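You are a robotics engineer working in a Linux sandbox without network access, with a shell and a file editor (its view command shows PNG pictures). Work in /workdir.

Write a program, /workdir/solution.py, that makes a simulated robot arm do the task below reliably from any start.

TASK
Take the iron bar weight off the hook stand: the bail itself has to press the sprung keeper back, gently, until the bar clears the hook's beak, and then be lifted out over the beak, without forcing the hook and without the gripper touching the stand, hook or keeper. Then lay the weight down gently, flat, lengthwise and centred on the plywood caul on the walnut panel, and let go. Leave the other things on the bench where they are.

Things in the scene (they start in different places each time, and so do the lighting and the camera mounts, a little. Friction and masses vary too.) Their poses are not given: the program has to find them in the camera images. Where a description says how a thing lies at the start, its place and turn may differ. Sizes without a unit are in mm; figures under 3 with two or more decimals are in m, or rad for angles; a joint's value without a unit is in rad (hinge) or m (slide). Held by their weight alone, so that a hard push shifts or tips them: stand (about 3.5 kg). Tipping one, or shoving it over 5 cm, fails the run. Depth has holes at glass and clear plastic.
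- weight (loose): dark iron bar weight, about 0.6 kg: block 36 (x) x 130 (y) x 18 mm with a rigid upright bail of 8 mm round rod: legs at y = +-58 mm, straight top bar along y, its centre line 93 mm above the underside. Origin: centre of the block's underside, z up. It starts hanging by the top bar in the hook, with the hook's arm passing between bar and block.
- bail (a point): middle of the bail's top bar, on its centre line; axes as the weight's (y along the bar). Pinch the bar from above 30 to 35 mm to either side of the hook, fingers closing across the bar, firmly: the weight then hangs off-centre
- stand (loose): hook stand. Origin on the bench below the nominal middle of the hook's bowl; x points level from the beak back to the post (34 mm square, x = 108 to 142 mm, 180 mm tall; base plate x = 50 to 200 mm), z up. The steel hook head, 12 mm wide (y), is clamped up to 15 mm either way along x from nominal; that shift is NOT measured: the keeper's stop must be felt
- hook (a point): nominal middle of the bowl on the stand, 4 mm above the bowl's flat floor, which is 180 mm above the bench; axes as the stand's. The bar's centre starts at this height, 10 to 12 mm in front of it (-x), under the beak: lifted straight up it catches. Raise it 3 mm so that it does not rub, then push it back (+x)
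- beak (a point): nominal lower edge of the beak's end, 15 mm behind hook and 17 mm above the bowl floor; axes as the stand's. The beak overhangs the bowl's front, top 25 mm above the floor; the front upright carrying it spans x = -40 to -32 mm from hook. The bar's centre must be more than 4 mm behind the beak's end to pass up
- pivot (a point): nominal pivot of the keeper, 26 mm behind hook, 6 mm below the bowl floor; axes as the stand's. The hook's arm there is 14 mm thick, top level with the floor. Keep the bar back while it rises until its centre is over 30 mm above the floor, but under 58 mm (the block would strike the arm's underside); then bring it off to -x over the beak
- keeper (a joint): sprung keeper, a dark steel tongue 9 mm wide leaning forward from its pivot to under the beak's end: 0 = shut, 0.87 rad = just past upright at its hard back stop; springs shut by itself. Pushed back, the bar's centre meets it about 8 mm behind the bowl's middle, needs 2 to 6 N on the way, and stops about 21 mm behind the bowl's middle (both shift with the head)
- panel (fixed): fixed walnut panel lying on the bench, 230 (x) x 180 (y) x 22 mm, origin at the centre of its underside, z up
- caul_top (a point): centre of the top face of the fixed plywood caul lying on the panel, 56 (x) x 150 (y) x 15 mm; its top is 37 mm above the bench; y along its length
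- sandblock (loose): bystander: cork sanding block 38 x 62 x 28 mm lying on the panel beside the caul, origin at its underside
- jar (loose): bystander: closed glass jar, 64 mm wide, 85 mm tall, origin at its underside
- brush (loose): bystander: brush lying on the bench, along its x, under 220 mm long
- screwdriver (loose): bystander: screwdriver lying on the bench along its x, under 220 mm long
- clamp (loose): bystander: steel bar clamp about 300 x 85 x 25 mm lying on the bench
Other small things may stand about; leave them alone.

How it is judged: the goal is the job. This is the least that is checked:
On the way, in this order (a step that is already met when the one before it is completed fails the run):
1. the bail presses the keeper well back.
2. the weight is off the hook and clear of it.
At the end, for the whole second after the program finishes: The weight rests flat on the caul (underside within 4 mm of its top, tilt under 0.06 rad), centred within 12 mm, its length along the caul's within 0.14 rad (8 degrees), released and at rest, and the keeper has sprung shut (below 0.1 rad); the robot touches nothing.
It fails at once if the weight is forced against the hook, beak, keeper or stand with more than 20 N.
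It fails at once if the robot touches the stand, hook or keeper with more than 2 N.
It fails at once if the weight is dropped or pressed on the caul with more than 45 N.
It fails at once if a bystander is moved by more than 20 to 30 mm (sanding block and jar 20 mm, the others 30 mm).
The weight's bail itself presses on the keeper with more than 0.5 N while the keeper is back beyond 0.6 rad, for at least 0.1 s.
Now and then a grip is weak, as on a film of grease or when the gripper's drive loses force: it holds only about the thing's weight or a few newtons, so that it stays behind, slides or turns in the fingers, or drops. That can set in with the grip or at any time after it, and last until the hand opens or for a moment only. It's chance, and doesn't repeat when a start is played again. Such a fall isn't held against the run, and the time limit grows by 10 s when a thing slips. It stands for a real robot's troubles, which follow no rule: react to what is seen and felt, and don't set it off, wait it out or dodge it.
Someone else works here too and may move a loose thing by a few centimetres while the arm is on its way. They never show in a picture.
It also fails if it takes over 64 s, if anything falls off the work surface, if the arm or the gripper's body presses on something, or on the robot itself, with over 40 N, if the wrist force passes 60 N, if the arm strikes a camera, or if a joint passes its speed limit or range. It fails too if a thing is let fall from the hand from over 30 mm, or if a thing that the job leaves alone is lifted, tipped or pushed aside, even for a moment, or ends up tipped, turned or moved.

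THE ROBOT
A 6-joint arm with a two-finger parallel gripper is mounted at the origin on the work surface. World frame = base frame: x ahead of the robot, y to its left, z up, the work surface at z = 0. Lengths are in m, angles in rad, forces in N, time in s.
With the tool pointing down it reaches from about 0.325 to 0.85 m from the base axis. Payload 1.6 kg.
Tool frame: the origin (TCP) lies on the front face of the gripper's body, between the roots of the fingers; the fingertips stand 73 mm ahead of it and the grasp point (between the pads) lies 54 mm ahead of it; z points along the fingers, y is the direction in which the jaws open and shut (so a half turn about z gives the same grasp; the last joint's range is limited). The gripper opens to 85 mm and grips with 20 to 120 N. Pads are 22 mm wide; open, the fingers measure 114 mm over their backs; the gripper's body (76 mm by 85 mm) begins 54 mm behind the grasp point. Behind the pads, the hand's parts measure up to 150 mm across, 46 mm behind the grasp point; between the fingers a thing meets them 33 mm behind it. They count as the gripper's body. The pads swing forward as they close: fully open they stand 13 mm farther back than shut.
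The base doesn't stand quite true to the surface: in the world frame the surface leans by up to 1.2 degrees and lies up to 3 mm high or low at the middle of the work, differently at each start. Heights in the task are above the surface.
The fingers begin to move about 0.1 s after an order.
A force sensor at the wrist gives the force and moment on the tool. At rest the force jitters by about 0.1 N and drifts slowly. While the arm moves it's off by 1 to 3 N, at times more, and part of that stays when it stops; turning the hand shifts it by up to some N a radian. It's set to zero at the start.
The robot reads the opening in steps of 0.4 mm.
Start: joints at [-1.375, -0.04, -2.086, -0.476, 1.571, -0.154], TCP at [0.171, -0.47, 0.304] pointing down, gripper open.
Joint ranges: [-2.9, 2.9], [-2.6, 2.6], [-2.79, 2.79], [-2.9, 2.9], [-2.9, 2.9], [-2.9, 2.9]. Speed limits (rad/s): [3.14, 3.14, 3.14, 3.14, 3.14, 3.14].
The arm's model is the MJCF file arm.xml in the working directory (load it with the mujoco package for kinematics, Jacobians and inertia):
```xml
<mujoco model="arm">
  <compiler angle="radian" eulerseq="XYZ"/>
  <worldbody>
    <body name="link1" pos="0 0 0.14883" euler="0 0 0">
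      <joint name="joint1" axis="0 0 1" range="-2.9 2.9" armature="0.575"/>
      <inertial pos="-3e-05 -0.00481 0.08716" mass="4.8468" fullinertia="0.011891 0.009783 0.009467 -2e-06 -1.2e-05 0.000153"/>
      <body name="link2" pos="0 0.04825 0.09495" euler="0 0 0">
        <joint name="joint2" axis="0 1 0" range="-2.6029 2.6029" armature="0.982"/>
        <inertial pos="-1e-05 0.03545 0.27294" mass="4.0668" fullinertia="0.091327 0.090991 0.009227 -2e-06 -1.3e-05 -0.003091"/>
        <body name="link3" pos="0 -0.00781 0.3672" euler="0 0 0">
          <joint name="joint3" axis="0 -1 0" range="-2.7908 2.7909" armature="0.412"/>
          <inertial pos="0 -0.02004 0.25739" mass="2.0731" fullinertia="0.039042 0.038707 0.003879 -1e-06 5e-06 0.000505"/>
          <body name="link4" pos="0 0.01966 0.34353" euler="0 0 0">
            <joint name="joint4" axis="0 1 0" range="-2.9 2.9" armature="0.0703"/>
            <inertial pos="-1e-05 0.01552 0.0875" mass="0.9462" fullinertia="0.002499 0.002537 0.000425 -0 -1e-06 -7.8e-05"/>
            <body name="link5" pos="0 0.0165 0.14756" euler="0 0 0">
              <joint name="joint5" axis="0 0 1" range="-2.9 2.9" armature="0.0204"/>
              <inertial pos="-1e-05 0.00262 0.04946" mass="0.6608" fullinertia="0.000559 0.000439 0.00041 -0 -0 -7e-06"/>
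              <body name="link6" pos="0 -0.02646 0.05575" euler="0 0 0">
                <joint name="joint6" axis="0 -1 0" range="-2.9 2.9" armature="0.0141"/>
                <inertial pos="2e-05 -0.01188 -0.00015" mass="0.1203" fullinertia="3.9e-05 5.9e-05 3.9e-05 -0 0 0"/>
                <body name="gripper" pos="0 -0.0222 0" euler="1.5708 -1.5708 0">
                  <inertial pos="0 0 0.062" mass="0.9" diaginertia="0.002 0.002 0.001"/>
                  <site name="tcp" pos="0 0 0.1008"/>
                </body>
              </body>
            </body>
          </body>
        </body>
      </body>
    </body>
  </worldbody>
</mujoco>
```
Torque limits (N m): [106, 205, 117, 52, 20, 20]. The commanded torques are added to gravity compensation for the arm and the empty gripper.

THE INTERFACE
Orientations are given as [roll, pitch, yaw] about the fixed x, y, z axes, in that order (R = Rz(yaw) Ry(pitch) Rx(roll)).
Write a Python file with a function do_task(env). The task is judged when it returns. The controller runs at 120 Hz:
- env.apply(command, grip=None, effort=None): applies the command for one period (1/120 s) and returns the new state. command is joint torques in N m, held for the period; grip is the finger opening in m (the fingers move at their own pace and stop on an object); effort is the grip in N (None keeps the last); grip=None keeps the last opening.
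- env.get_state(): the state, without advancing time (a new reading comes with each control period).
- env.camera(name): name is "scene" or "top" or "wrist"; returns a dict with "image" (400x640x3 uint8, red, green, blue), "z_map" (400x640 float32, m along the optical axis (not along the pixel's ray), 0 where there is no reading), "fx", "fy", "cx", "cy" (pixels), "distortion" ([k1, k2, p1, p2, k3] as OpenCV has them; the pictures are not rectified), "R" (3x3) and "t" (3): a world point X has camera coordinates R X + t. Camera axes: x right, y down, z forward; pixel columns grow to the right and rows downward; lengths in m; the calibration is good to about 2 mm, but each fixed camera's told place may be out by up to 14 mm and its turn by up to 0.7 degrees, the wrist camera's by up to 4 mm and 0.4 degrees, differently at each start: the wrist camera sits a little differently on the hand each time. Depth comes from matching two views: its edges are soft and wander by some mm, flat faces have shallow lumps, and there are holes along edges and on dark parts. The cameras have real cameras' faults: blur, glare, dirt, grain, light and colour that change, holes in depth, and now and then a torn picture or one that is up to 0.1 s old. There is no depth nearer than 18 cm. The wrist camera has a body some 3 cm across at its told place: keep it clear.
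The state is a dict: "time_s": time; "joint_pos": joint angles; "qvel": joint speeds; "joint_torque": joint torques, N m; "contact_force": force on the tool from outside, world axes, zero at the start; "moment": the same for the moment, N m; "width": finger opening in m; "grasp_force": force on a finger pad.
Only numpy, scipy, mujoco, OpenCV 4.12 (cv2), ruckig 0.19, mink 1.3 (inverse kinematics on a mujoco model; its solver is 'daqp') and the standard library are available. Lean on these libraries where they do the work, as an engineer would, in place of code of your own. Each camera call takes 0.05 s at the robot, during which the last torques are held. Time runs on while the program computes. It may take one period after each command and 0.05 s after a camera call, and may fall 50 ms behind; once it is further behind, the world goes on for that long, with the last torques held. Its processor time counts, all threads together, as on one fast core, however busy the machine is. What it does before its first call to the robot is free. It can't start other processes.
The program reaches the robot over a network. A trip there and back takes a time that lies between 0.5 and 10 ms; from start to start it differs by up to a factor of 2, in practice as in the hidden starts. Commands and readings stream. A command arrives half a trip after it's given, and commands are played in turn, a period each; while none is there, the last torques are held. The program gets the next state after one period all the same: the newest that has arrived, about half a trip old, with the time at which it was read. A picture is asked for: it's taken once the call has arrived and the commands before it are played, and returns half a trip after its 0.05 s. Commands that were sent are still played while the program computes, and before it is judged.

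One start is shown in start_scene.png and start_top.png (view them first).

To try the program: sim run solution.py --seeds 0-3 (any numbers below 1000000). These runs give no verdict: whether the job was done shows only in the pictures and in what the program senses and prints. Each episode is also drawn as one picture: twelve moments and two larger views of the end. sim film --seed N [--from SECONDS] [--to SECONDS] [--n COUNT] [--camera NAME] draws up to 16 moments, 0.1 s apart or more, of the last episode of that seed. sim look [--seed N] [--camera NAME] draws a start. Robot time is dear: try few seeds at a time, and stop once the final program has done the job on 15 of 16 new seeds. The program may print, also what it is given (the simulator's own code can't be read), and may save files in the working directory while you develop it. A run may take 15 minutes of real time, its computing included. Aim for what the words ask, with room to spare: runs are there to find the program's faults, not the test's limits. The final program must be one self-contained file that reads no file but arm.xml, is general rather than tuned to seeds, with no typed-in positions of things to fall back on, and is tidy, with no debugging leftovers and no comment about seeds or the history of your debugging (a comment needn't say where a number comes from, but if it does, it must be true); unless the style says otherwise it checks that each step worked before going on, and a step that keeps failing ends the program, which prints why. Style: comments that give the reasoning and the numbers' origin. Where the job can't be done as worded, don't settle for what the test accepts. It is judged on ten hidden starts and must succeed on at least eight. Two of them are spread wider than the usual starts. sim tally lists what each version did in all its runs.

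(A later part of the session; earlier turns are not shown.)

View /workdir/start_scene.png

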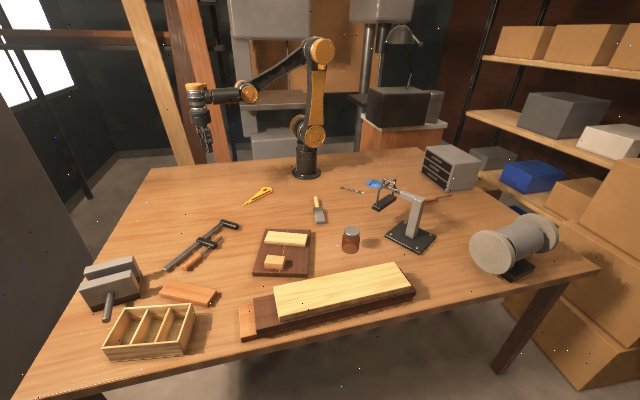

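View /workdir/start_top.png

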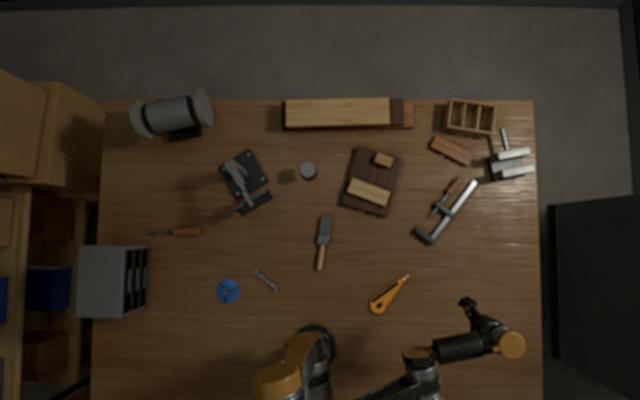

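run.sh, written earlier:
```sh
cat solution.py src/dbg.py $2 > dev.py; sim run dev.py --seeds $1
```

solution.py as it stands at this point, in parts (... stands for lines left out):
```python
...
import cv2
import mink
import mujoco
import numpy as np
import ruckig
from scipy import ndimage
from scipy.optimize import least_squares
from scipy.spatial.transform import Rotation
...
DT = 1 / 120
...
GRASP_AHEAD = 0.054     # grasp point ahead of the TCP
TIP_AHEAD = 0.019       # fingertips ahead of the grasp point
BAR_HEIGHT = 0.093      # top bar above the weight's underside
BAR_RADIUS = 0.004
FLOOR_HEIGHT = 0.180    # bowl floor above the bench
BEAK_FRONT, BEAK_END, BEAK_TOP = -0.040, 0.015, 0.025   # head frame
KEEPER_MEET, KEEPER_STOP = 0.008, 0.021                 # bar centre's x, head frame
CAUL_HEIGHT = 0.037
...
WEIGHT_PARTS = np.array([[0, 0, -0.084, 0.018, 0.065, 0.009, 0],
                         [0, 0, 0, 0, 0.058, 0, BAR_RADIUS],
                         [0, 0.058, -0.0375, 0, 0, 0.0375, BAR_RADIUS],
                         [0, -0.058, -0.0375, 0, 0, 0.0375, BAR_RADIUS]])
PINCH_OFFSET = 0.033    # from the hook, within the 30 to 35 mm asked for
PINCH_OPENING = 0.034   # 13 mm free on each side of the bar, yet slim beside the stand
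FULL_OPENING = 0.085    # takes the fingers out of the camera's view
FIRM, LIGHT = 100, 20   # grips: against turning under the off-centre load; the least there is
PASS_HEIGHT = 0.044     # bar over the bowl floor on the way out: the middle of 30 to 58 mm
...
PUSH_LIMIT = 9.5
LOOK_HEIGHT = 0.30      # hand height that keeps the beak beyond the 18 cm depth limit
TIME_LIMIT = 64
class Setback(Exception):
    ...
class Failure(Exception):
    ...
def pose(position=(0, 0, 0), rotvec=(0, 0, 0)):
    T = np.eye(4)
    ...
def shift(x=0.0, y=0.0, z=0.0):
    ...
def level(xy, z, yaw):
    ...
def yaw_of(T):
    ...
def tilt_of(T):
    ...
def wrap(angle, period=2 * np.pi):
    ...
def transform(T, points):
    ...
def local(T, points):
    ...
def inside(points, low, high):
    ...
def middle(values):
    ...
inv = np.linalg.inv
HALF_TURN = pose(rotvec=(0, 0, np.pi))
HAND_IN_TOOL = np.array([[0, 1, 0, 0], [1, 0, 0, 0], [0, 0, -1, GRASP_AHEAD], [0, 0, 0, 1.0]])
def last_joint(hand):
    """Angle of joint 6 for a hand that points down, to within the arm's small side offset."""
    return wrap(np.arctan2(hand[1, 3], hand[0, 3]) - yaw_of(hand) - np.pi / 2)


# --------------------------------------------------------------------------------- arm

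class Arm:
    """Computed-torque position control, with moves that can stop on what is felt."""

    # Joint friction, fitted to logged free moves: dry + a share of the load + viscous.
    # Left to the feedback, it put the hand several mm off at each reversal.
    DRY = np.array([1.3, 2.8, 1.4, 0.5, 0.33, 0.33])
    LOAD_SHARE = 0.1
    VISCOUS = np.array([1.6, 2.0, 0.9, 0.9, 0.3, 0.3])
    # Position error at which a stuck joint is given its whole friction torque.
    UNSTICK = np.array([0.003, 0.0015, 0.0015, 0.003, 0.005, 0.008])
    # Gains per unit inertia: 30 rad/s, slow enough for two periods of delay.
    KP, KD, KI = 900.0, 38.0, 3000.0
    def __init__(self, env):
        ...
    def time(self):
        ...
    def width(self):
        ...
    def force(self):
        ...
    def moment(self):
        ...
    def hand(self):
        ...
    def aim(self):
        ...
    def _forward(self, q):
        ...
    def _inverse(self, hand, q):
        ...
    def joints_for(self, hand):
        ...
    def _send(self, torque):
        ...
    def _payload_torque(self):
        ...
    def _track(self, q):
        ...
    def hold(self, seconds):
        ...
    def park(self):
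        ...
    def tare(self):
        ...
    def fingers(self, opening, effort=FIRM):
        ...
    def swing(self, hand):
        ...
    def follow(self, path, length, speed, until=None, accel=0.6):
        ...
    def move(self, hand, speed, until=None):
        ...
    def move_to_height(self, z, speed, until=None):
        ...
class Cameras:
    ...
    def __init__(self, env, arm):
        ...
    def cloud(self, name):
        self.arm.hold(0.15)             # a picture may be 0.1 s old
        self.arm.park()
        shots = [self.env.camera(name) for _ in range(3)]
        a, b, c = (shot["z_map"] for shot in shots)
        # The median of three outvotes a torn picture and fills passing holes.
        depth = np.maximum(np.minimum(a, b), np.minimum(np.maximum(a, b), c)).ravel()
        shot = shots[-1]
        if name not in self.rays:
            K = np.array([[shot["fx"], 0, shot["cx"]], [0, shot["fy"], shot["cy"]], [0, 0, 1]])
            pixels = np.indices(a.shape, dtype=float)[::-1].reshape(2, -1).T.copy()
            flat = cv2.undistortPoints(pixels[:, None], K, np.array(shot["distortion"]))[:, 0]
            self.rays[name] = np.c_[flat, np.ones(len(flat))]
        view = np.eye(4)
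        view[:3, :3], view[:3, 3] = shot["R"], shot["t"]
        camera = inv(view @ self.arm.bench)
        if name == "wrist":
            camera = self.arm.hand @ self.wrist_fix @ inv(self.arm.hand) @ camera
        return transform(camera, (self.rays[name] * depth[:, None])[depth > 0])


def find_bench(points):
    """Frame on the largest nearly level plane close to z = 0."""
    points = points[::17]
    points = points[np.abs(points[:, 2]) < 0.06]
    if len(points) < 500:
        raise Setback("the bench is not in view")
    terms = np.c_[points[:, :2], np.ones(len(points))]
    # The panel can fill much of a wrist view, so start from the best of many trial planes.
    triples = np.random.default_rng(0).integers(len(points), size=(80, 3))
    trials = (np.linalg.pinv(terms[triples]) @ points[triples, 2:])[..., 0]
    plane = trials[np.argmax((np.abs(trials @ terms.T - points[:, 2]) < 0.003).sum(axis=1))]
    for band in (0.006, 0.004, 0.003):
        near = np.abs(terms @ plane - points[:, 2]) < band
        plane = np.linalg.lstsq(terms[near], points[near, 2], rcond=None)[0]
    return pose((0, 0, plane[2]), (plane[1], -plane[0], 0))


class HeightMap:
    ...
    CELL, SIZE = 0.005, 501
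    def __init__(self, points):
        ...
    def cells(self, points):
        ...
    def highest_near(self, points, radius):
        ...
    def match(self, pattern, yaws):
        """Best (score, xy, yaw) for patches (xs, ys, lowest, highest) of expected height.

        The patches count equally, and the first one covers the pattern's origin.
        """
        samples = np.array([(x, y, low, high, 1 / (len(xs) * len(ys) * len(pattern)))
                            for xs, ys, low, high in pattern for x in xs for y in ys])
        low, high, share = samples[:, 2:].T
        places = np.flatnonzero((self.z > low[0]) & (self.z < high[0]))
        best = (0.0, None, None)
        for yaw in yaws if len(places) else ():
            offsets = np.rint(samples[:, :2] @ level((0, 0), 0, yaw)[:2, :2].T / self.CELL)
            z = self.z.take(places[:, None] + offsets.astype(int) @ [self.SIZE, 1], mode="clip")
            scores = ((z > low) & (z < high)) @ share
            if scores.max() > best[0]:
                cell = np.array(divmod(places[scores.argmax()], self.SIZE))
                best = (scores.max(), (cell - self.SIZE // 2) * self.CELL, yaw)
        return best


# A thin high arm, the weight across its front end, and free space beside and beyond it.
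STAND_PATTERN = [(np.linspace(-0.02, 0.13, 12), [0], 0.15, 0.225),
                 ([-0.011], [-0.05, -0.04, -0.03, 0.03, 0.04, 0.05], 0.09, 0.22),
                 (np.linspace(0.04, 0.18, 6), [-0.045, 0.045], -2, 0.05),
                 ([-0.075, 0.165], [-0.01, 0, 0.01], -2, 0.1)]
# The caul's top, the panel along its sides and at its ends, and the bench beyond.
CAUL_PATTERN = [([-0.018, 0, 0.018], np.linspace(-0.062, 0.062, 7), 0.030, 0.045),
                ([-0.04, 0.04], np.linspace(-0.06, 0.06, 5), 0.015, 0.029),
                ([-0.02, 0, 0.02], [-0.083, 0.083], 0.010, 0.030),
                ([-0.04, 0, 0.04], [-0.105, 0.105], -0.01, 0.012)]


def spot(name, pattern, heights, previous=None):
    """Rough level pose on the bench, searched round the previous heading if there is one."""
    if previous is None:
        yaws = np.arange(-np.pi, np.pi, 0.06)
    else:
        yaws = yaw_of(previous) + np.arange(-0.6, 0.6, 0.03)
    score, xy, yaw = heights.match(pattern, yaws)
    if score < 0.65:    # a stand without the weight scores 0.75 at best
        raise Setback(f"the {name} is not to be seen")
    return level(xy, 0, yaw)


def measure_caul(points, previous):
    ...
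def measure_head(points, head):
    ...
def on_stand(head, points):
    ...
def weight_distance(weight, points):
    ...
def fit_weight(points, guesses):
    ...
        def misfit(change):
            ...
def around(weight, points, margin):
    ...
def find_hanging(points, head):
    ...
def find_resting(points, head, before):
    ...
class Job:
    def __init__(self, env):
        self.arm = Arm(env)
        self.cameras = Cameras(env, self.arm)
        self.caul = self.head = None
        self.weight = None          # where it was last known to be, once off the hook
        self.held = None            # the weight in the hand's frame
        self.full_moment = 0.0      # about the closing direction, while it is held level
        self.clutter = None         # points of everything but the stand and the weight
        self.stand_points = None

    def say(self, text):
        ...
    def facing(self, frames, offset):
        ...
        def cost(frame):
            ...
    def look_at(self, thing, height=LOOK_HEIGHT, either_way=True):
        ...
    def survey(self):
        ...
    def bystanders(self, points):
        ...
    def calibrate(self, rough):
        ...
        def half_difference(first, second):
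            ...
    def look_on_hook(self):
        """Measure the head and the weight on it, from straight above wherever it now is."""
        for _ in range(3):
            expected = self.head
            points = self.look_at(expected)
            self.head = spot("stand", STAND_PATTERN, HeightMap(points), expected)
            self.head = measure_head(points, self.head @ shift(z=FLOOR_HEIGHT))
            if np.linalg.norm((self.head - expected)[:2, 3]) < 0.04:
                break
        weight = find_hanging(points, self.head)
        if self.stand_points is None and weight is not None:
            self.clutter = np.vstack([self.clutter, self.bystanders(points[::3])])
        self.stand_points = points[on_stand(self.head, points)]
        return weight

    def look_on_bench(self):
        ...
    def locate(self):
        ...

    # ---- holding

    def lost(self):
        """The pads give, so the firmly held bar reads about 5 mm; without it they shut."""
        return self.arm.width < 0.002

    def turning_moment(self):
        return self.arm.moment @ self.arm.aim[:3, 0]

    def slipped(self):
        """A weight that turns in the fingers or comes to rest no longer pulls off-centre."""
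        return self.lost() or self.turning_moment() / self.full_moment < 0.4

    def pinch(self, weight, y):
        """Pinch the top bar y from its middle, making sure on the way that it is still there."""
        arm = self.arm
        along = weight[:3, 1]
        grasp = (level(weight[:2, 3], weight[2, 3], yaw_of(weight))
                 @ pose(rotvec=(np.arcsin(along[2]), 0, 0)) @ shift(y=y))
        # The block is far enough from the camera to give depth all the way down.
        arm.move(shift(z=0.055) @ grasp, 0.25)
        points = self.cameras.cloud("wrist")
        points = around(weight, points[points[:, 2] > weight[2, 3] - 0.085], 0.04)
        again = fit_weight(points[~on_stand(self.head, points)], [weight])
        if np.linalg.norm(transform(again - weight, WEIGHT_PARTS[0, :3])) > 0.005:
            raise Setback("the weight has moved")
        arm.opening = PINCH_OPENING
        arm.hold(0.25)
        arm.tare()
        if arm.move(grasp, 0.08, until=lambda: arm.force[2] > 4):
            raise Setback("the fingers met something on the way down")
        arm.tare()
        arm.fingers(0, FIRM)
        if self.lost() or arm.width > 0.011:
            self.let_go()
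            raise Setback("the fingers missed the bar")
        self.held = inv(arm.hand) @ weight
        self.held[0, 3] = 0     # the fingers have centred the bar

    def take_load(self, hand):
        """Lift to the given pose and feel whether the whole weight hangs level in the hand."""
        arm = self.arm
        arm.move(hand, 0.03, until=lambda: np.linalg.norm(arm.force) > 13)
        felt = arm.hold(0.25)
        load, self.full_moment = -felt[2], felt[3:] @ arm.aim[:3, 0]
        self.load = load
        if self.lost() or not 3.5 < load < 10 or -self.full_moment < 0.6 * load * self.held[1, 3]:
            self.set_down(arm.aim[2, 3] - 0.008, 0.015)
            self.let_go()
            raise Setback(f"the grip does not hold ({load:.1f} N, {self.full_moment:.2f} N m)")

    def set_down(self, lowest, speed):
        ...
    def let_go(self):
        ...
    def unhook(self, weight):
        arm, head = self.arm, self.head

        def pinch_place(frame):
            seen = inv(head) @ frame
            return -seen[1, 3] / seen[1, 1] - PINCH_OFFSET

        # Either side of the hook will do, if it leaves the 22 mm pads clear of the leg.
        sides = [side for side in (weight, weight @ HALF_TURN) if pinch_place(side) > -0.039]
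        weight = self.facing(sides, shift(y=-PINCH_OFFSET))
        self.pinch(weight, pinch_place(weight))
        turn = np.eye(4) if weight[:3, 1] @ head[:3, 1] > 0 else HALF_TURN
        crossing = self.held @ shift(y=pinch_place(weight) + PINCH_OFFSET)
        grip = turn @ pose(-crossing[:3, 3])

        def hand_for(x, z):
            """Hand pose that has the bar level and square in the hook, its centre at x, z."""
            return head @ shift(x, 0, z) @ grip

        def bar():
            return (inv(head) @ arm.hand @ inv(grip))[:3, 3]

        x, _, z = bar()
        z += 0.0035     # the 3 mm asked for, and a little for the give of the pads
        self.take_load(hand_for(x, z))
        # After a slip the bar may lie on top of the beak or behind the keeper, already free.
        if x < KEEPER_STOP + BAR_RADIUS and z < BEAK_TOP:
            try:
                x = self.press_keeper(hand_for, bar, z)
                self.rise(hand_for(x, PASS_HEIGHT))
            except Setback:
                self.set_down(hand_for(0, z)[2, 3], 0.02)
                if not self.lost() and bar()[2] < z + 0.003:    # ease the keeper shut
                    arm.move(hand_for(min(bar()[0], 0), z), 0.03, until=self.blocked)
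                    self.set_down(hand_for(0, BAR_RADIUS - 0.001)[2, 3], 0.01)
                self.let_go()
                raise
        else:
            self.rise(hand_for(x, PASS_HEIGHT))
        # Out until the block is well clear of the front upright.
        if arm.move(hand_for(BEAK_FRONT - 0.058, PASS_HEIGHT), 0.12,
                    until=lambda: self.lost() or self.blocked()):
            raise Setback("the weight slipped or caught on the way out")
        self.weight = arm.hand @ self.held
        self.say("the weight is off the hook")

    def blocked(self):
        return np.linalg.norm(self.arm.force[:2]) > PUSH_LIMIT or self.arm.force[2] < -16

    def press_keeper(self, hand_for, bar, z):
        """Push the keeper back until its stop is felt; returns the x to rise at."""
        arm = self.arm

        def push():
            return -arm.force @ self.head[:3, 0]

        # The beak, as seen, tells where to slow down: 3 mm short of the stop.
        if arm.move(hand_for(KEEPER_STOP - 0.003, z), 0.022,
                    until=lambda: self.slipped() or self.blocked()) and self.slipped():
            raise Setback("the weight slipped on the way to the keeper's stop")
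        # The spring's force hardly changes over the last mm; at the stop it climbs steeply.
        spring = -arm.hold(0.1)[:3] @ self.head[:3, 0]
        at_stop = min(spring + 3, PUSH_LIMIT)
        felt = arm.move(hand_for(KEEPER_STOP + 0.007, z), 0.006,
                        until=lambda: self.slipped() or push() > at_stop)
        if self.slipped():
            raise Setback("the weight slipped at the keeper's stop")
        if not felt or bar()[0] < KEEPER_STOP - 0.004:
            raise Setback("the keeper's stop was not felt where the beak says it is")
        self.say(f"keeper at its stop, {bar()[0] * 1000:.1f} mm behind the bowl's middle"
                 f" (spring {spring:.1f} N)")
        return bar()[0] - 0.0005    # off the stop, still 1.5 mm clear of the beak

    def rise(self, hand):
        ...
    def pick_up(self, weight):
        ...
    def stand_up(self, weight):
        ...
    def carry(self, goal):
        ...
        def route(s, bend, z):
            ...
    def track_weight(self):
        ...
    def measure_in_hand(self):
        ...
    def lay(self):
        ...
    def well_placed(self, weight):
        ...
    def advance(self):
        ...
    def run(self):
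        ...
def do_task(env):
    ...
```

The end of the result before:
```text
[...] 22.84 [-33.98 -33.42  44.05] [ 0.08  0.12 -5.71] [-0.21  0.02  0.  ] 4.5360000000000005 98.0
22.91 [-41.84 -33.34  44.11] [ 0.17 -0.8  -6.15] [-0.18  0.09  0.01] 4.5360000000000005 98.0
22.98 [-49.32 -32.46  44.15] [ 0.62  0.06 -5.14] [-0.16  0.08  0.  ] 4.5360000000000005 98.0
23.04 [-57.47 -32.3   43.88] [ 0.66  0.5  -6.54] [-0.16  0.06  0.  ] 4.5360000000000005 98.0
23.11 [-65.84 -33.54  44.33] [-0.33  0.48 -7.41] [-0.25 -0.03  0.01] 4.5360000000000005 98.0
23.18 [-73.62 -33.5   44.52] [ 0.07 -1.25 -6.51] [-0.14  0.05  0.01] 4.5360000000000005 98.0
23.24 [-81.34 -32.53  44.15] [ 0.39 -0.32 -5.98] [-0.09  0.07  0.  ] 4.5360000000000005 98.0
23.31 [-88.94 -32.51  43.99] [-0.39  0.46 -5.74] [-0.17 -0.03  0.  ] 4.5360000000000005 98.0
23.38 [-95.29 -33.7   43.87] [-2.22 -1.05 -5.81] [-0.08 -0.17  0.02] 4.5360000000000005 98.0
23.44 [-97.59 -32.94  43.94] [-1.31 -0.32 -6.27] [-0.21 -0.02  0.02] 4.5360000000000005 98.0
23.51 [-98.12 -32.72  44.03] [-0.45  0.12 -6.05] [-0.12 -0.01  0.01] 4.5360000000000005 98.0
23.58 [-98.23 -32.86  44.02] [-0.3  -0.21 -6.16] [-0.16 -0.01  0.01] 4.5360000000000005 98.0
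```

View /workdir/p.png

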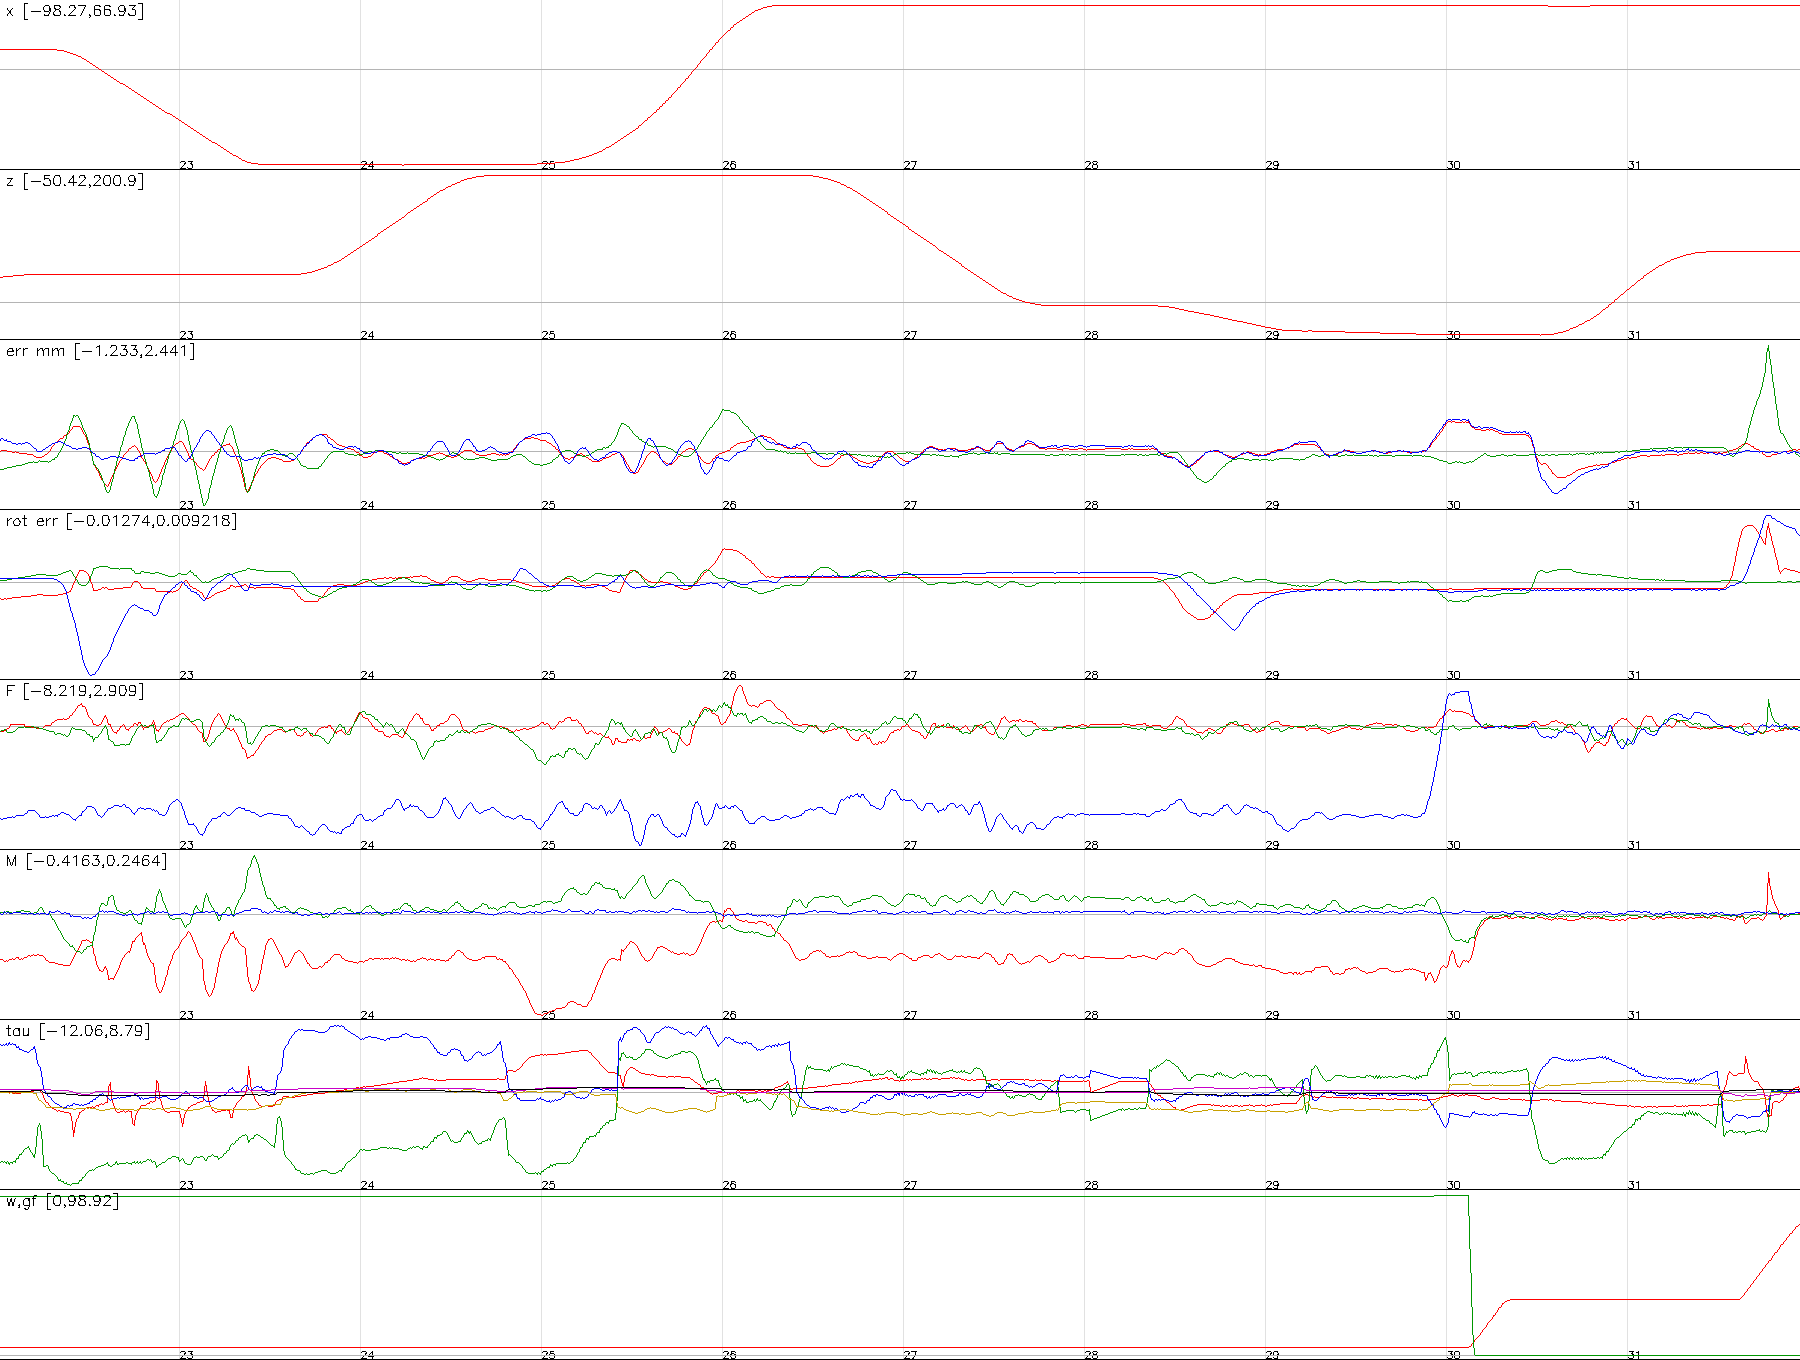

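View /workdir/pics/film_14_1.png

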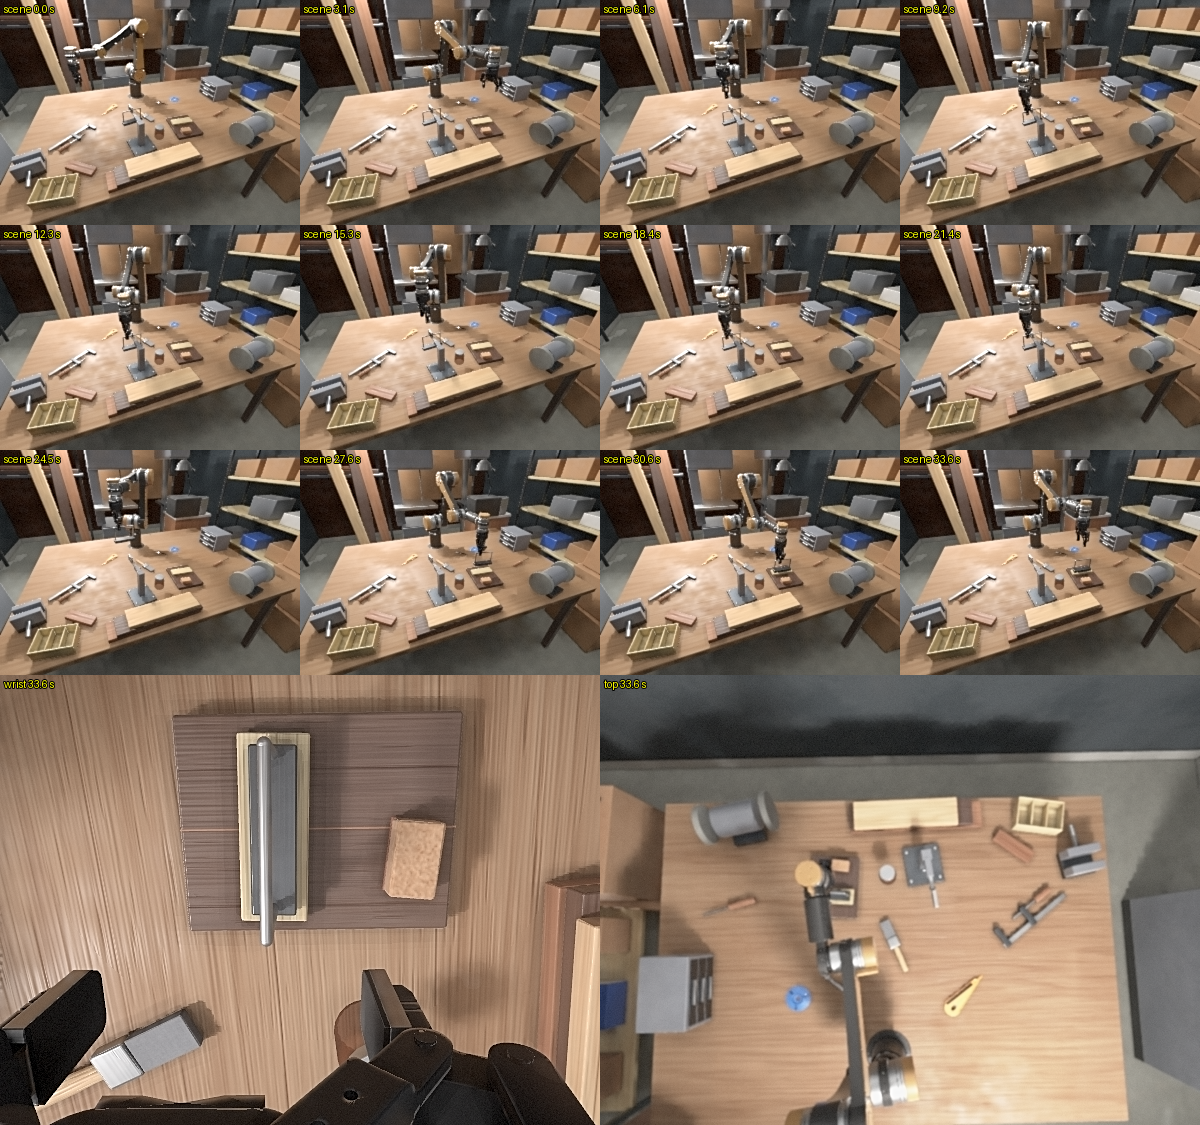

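```bash
cd /workdir; cat > ed.py <<'E'
s=open('solution.py').read()
def R(a,b):
    global s
    assert s.count(a)==1,(s.count(a),a)
    s=s.replace(a,b);open('solution.py','w').write(s)
def B(a,z,b):
    global s
    assert s.count(a)==1,(s.count(a),a)
    i=s.index(a);j=s.index(z,i+1);s=s[:i]+b+s[j:];open('solution.py','w').write(s)
E
python - <<'E'
from ed import *
R("np.array([0.003, 0.0015, 0.0015,","np.array([0.008, 0.0015, 0.0015,")
R("    # Position error at which a stuck joint is given its whole friction torque.\n","    # Position error at which a stuck joint is given its whole friction torque. Joint 1\n    # gets more room: no gravity load takes up its backlash, and it would hunt.\n")
R("900.0, 38.0, 3000.0","900.0, 41.0, 3000.0")
R("np.minimum(np.maximum(a, b), c)).ravel()","np.minimum(np.maximum(a, b), c))")
R('''@ inv(self.arm.hand) @ camera
''','''@ inv(self.arm.hand) @ camera
            depth = without_edges(depth)
        depth = depth.ravel()
''')
R('''def find_bench(''','''def without_edges(depth):
    """Drop the readings that hang in mid-air at depth steps and round the fingers' outline."""
    small, large = np.ones((3, 3), np.uint8), np.ones((9, 9), np.uint8)
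    step = cv2.dilate(depth, small) - cv2.erode(np.where(depth > 0, depth, np.inf), small)
    blind = cv2.dilate(cv2.erode((depth == 0).astype(np.uint8), large), large, iterations=2)
    return np.where((step > 0.02) | (blind > 0), 0, depth)


def find_bench(''')
R('''# The caul's top, the panel''','''# From close by the beak itself shows, and the weight may be anywhere: the beak, the arm,
# the drop in front of the beak, and free space beside the arm.
HOOK_PATTERN = [(np.linspace(-0.035, 0.01, 10), [0], 0.197, 0.222),
                (np.linspace(0.025, 0.12, 12), [0], 0.17, 0.195),
                ([-0.055, -0.05], [-0.005, 0, 0.005], -2, 0.17),
                (np.linspace(0.08, 0.18, 6), [-0.045, 0.045], -2, 0.05)]
# The caul's top, the panel''')
R("    if score < 0.65:    # a stand without the weight scores 0.75 at best\n","    if score < 0.76:    # three patches of the four are not enough\n")
R('''            self.head = spot("stand", STAND_PATTERN, HeightMap(points), expected)
            self.head = measure_head(points, self.head @ shift(z=FLOOR_HEIGHT))
            if np.linalg.norm((self.head - expected)[:2, 3]) < 0.04:
                break
''','''            self.head = spot("hook", HOOK_PATTERN, HeightMap(points), expected)
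            if np.linalg.norm((self.head - expected)[:2, 3]) < 0.03:
                break
        self.head = measure_head(points, self.head @ shift(z=FLOOR_HEIGHT))
''')
B("    def turning_moment(","    def pinch(",'''    def slipped(self):
        """A weight that turns in the fingers or comes to rest no longer pulls off-centre.

        The keeper also nudges the bar up as it snaps shut, but only for about 0.1 s.
        """
        if self.arm.moment @ self.arm.aim[:3, 0] / self.full_moment > 0.3:
            self.last_level = self.arm.time
        return self.lost() or self.arm.time - self.last_level > 0.25

''')
R("        self.load = load\n","        self.load, self.last_level = load, arm.time\n")
R("        self.clutter = None  ","        self.last_level = 0.0       # when that moment was last felt\n        self.load = 0.0             # the weight's pull, as felt on lifting it\n        self.clutter = None  ")
R("if not self.lost() and bar()[2] < z + 0.003:    # ease the keeper shut","if not self.lost() and bar()[2] < z + 0.003 and self.push() > 1:\n                    # Ease the keeper shut, or it would fling the weight forward.")
B("    def press_keeper(","        if self.slipped():\n            raise Setback(\"the weight slipped at",'''    def push(self):
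        return -self.arm.force @ self.head[:3, 0]

    def press_keeper(self, hand_for, bar, z):
        """Push the keeper back until its stop is felt; returns the x to rise at."""
        arm = self.arm
        # The beak, as seen, tells where to slow down: 3 mm short of the stop.
        if arm.move(hand_for(KEEPER_STOP - 0.003, z), 0.022,
                    until=lambda: self.slipped() or self.blocked()):
            raise Setback("the weight slipped or caught on the way to the keeper's stop")
        spring, x = -arm.hold(0.1)[:3] @ self.head[:3, 0], bar()[0]

        def at_stop():
            """In logged pushes the spring gains a tenth per mm here; the stop is far stiffer."""
            return self.push() > min(spring * (1 + 100 * (bar()[0] - x)) + 1.8, PUSH_LIMIT)

        felt = arm.move(hand_for(KEEPER_STOP + 0.007, z), 0.006,
                        until=lambda: self.slipped() or at_stop())
''')
R("self.say(f\"keeper at its stop, {bar()[0] * 1000:.1f} mm behind the bowl's middle\"","self.say(f\"keeper's stop felt {bar()[0] * 1000:.1f} mm behind the bowl's middle\"")
B("        # Out until the block","        self.weight = arm.hand @",'''
        def trouble():
            """A slipping weight can be left on the beak, but not close to its front edge."""
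            return (self.slipped() and bar()[0] > BEAK_FRONT + 0.02) or self.lost() or self.blocked()

        # Out until the block is 40 mm clear of the front upright.
        if arm.move(hand_for(BEAK_FRONT - 0.058, PASS_HEIGHT), 0.12, until=trouble):
            raise Setback("the weight slipped or caught on the way out")
''')
E
cat >> src/dbg.py <<'E'
_ca=Job.carry
def _ca1(self,g):
    _ca(self,g);print('  carried at',self.arm.hand[2,3].round(3))
Job.carry=_ca1
E
sed -i 's/sim run dev.py --seeds $1/sim run dev.py --seeds $1 | grep -v -e printed: | sed "s,(forces smoothed.*limit),,"/' run.sh; sh run.sh 2-7
```

```text
seed 2: ran (24.04 s, 0.94 s of it while the program computed)
  peaks : {'wrist_N': 9.97, 'joint_speed': 0.74}
     12.3 s  keeper's stop felt 21.3 mm behind the bowl's middle (spring 4.2 N)
     15.0 s  the weight is off the hook
      carried at 0.224
      inhand [-0.5  0.7 -1. ] [-0.022 -0.006  0.   ]
     20.8 s  the weight is laid down
     22.3 s  the weight is 1.4 mm off centre, -0.1 mm high, turned 0.004 rad, tilted 0.002 rad
     22.3 s  done
    key 111_43 fix [-0.4  1.7  0. ] head [0.476 0.158 0.18 ] -0.75
seed 3: ran (30.16 s, 0.88 s of it while the program computed)
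  peaks : {'wrist_N': 10.01, 'joint_speed': 0.74}
     12.0 s  setback: the weight slipped or caught on the way to the keeper's stop
     19.2 s  keeper's stop felt 21.7 mm behind the bowl's middle (spring 3.7 N)
     21.9 s  the weight is off the hook
      carried at 0.224
      inhand [-1.   0.  -0.9] [-0.009 -0.008 -0.002]
     27.1 s  the weight is laid down
     28.5 s  the weight is 0.7 mm off centre, -0.0 mm high, turned 0.005 rad, tilted 0.002 rad
     28.5 s  done
    key 80_55 fix [-0.1 -1.9 -0.2] head [ 0.579 -0.266  0.18 ] 0.04
seed 4: ran (23.77 s, 0.98 s of it while the program computed)
  peaks : {'wrist_N': 9.37, 'joint_speed': 0.74}
     12.2 s  keeper's stop felt 21.6 mm behind the bowl's middle (spring 4.0 N)
     14.9 s  the weight is off the hook
      carried at 0.224
      inhand [-1.1  1.3 -0.7] [-0.018 -0.03   0.004]
     20.3 s  the weight is laid down
     21.9 s  the weight is 2.4 mm off centre, 0.1 mm high, turned 0.001 rad, tilted 0.002 rad
     21.9 s  done
    key 99_55 fix [ 0.1 -2.1 -0.2] head [0.579 0.319 0.18 ] -0.33
seed 5: stopped at 64.00 s: out of time (64.0 s, 0.88 s of it while the program computed)
  peaks : {'wrist_N': 9.38, 'joint_speed': 0.74}
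     13.8 s  keeper's stop felt 22.2 mm behind the bowl's middle (spring 3.7 N)
     16.0 s  setback: the weight slipped or caught while rising past the beak
     25.1 s  setback: the weight slipped at the keeper's stop
     32.5 s  keeper's stop felt 21.9 mm behind the bowl's middle (spring 3.8 N)
     34.6 s  setback: the weight slipped or caught while rising past the beak
     43.7 s  setback: the weight slipped at the keeper's stop
     51.2 s  keeper's stop felt 21.8 mm behind the bowl's middle (spring 3.9 N)
     53.1 s  setback: the weight slipped or caught while rising past the beak
     62.3 s  setback: the weight slipped at the keeper's stop
    key 103_74 fix [-1.1 -4.1  0. ] head [ 0.602 -0.304  0.179] 0.23
seed 6: ran (22.28 s, 0.56 s of it while the program computed)
  peaks : {'wrist_N': 8.77, 'joint_speed': 0.74}
     11.4 s  keeper's stop felt 21.1 mm behind the bowl's middle (spring 4.4 N)
     14.1 s  the weight is off the hook
      carried at 0.224
      inhand [-1.9  1.7 -0.9] [-0.019 -0.025  0.005]
     19.1 s  the weight is laid down
     20.6 s  the weight is 1.8 mm off centre, 0.0 mm high, turned 0.003 rad, tilted 0.002 rad
     20.6 s  done
    key 86_34 fix [-1.  -1.2 -0.2] head [0.465 0.283 0.18 ] 0.01
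seed 7: ran (23.42 s, 0.51 s of it while the program computed)
  peaks : {'wrist_N': 9.98, 'joint_speed': 0.74}
     12.4 s  keeper's stop felt 21.4 mm behind the bowl's middle (spring 4.0 N)
     15.1 s  the weight is off the hook
      carried at 0.224
      inhand [-0.4  1.6 -0.7] [-0.02  -0.019 -0.001]
     20.3 s  the weight is laid down
     21.8 s  the weight is 2.5 mm off centre, 0.1 mm high, turned 0.004 rad, tilted 0.000 rad
     21.8 s  done
    key 96_56 fix [ 1.5 -1.1 -0.2] head [ 0.529 -0.233  0.18 ] 0.14
seed 2 drawn, picture: /workdir/pics/film_20_2.png
seed 3 drawn, picture: /workdir/pics/film_20_3.png
seed 4 drawn, picture: /workdir/pics/film_20_4.png
seed 5 drawn, picture: /workdir/pics/film_20_5.png
seed 6 drawn, picture: /workdir/pics/film_20_6.png
seed 7 drawn, picture: /workdir/pics/film_20_7.png
6 run
```

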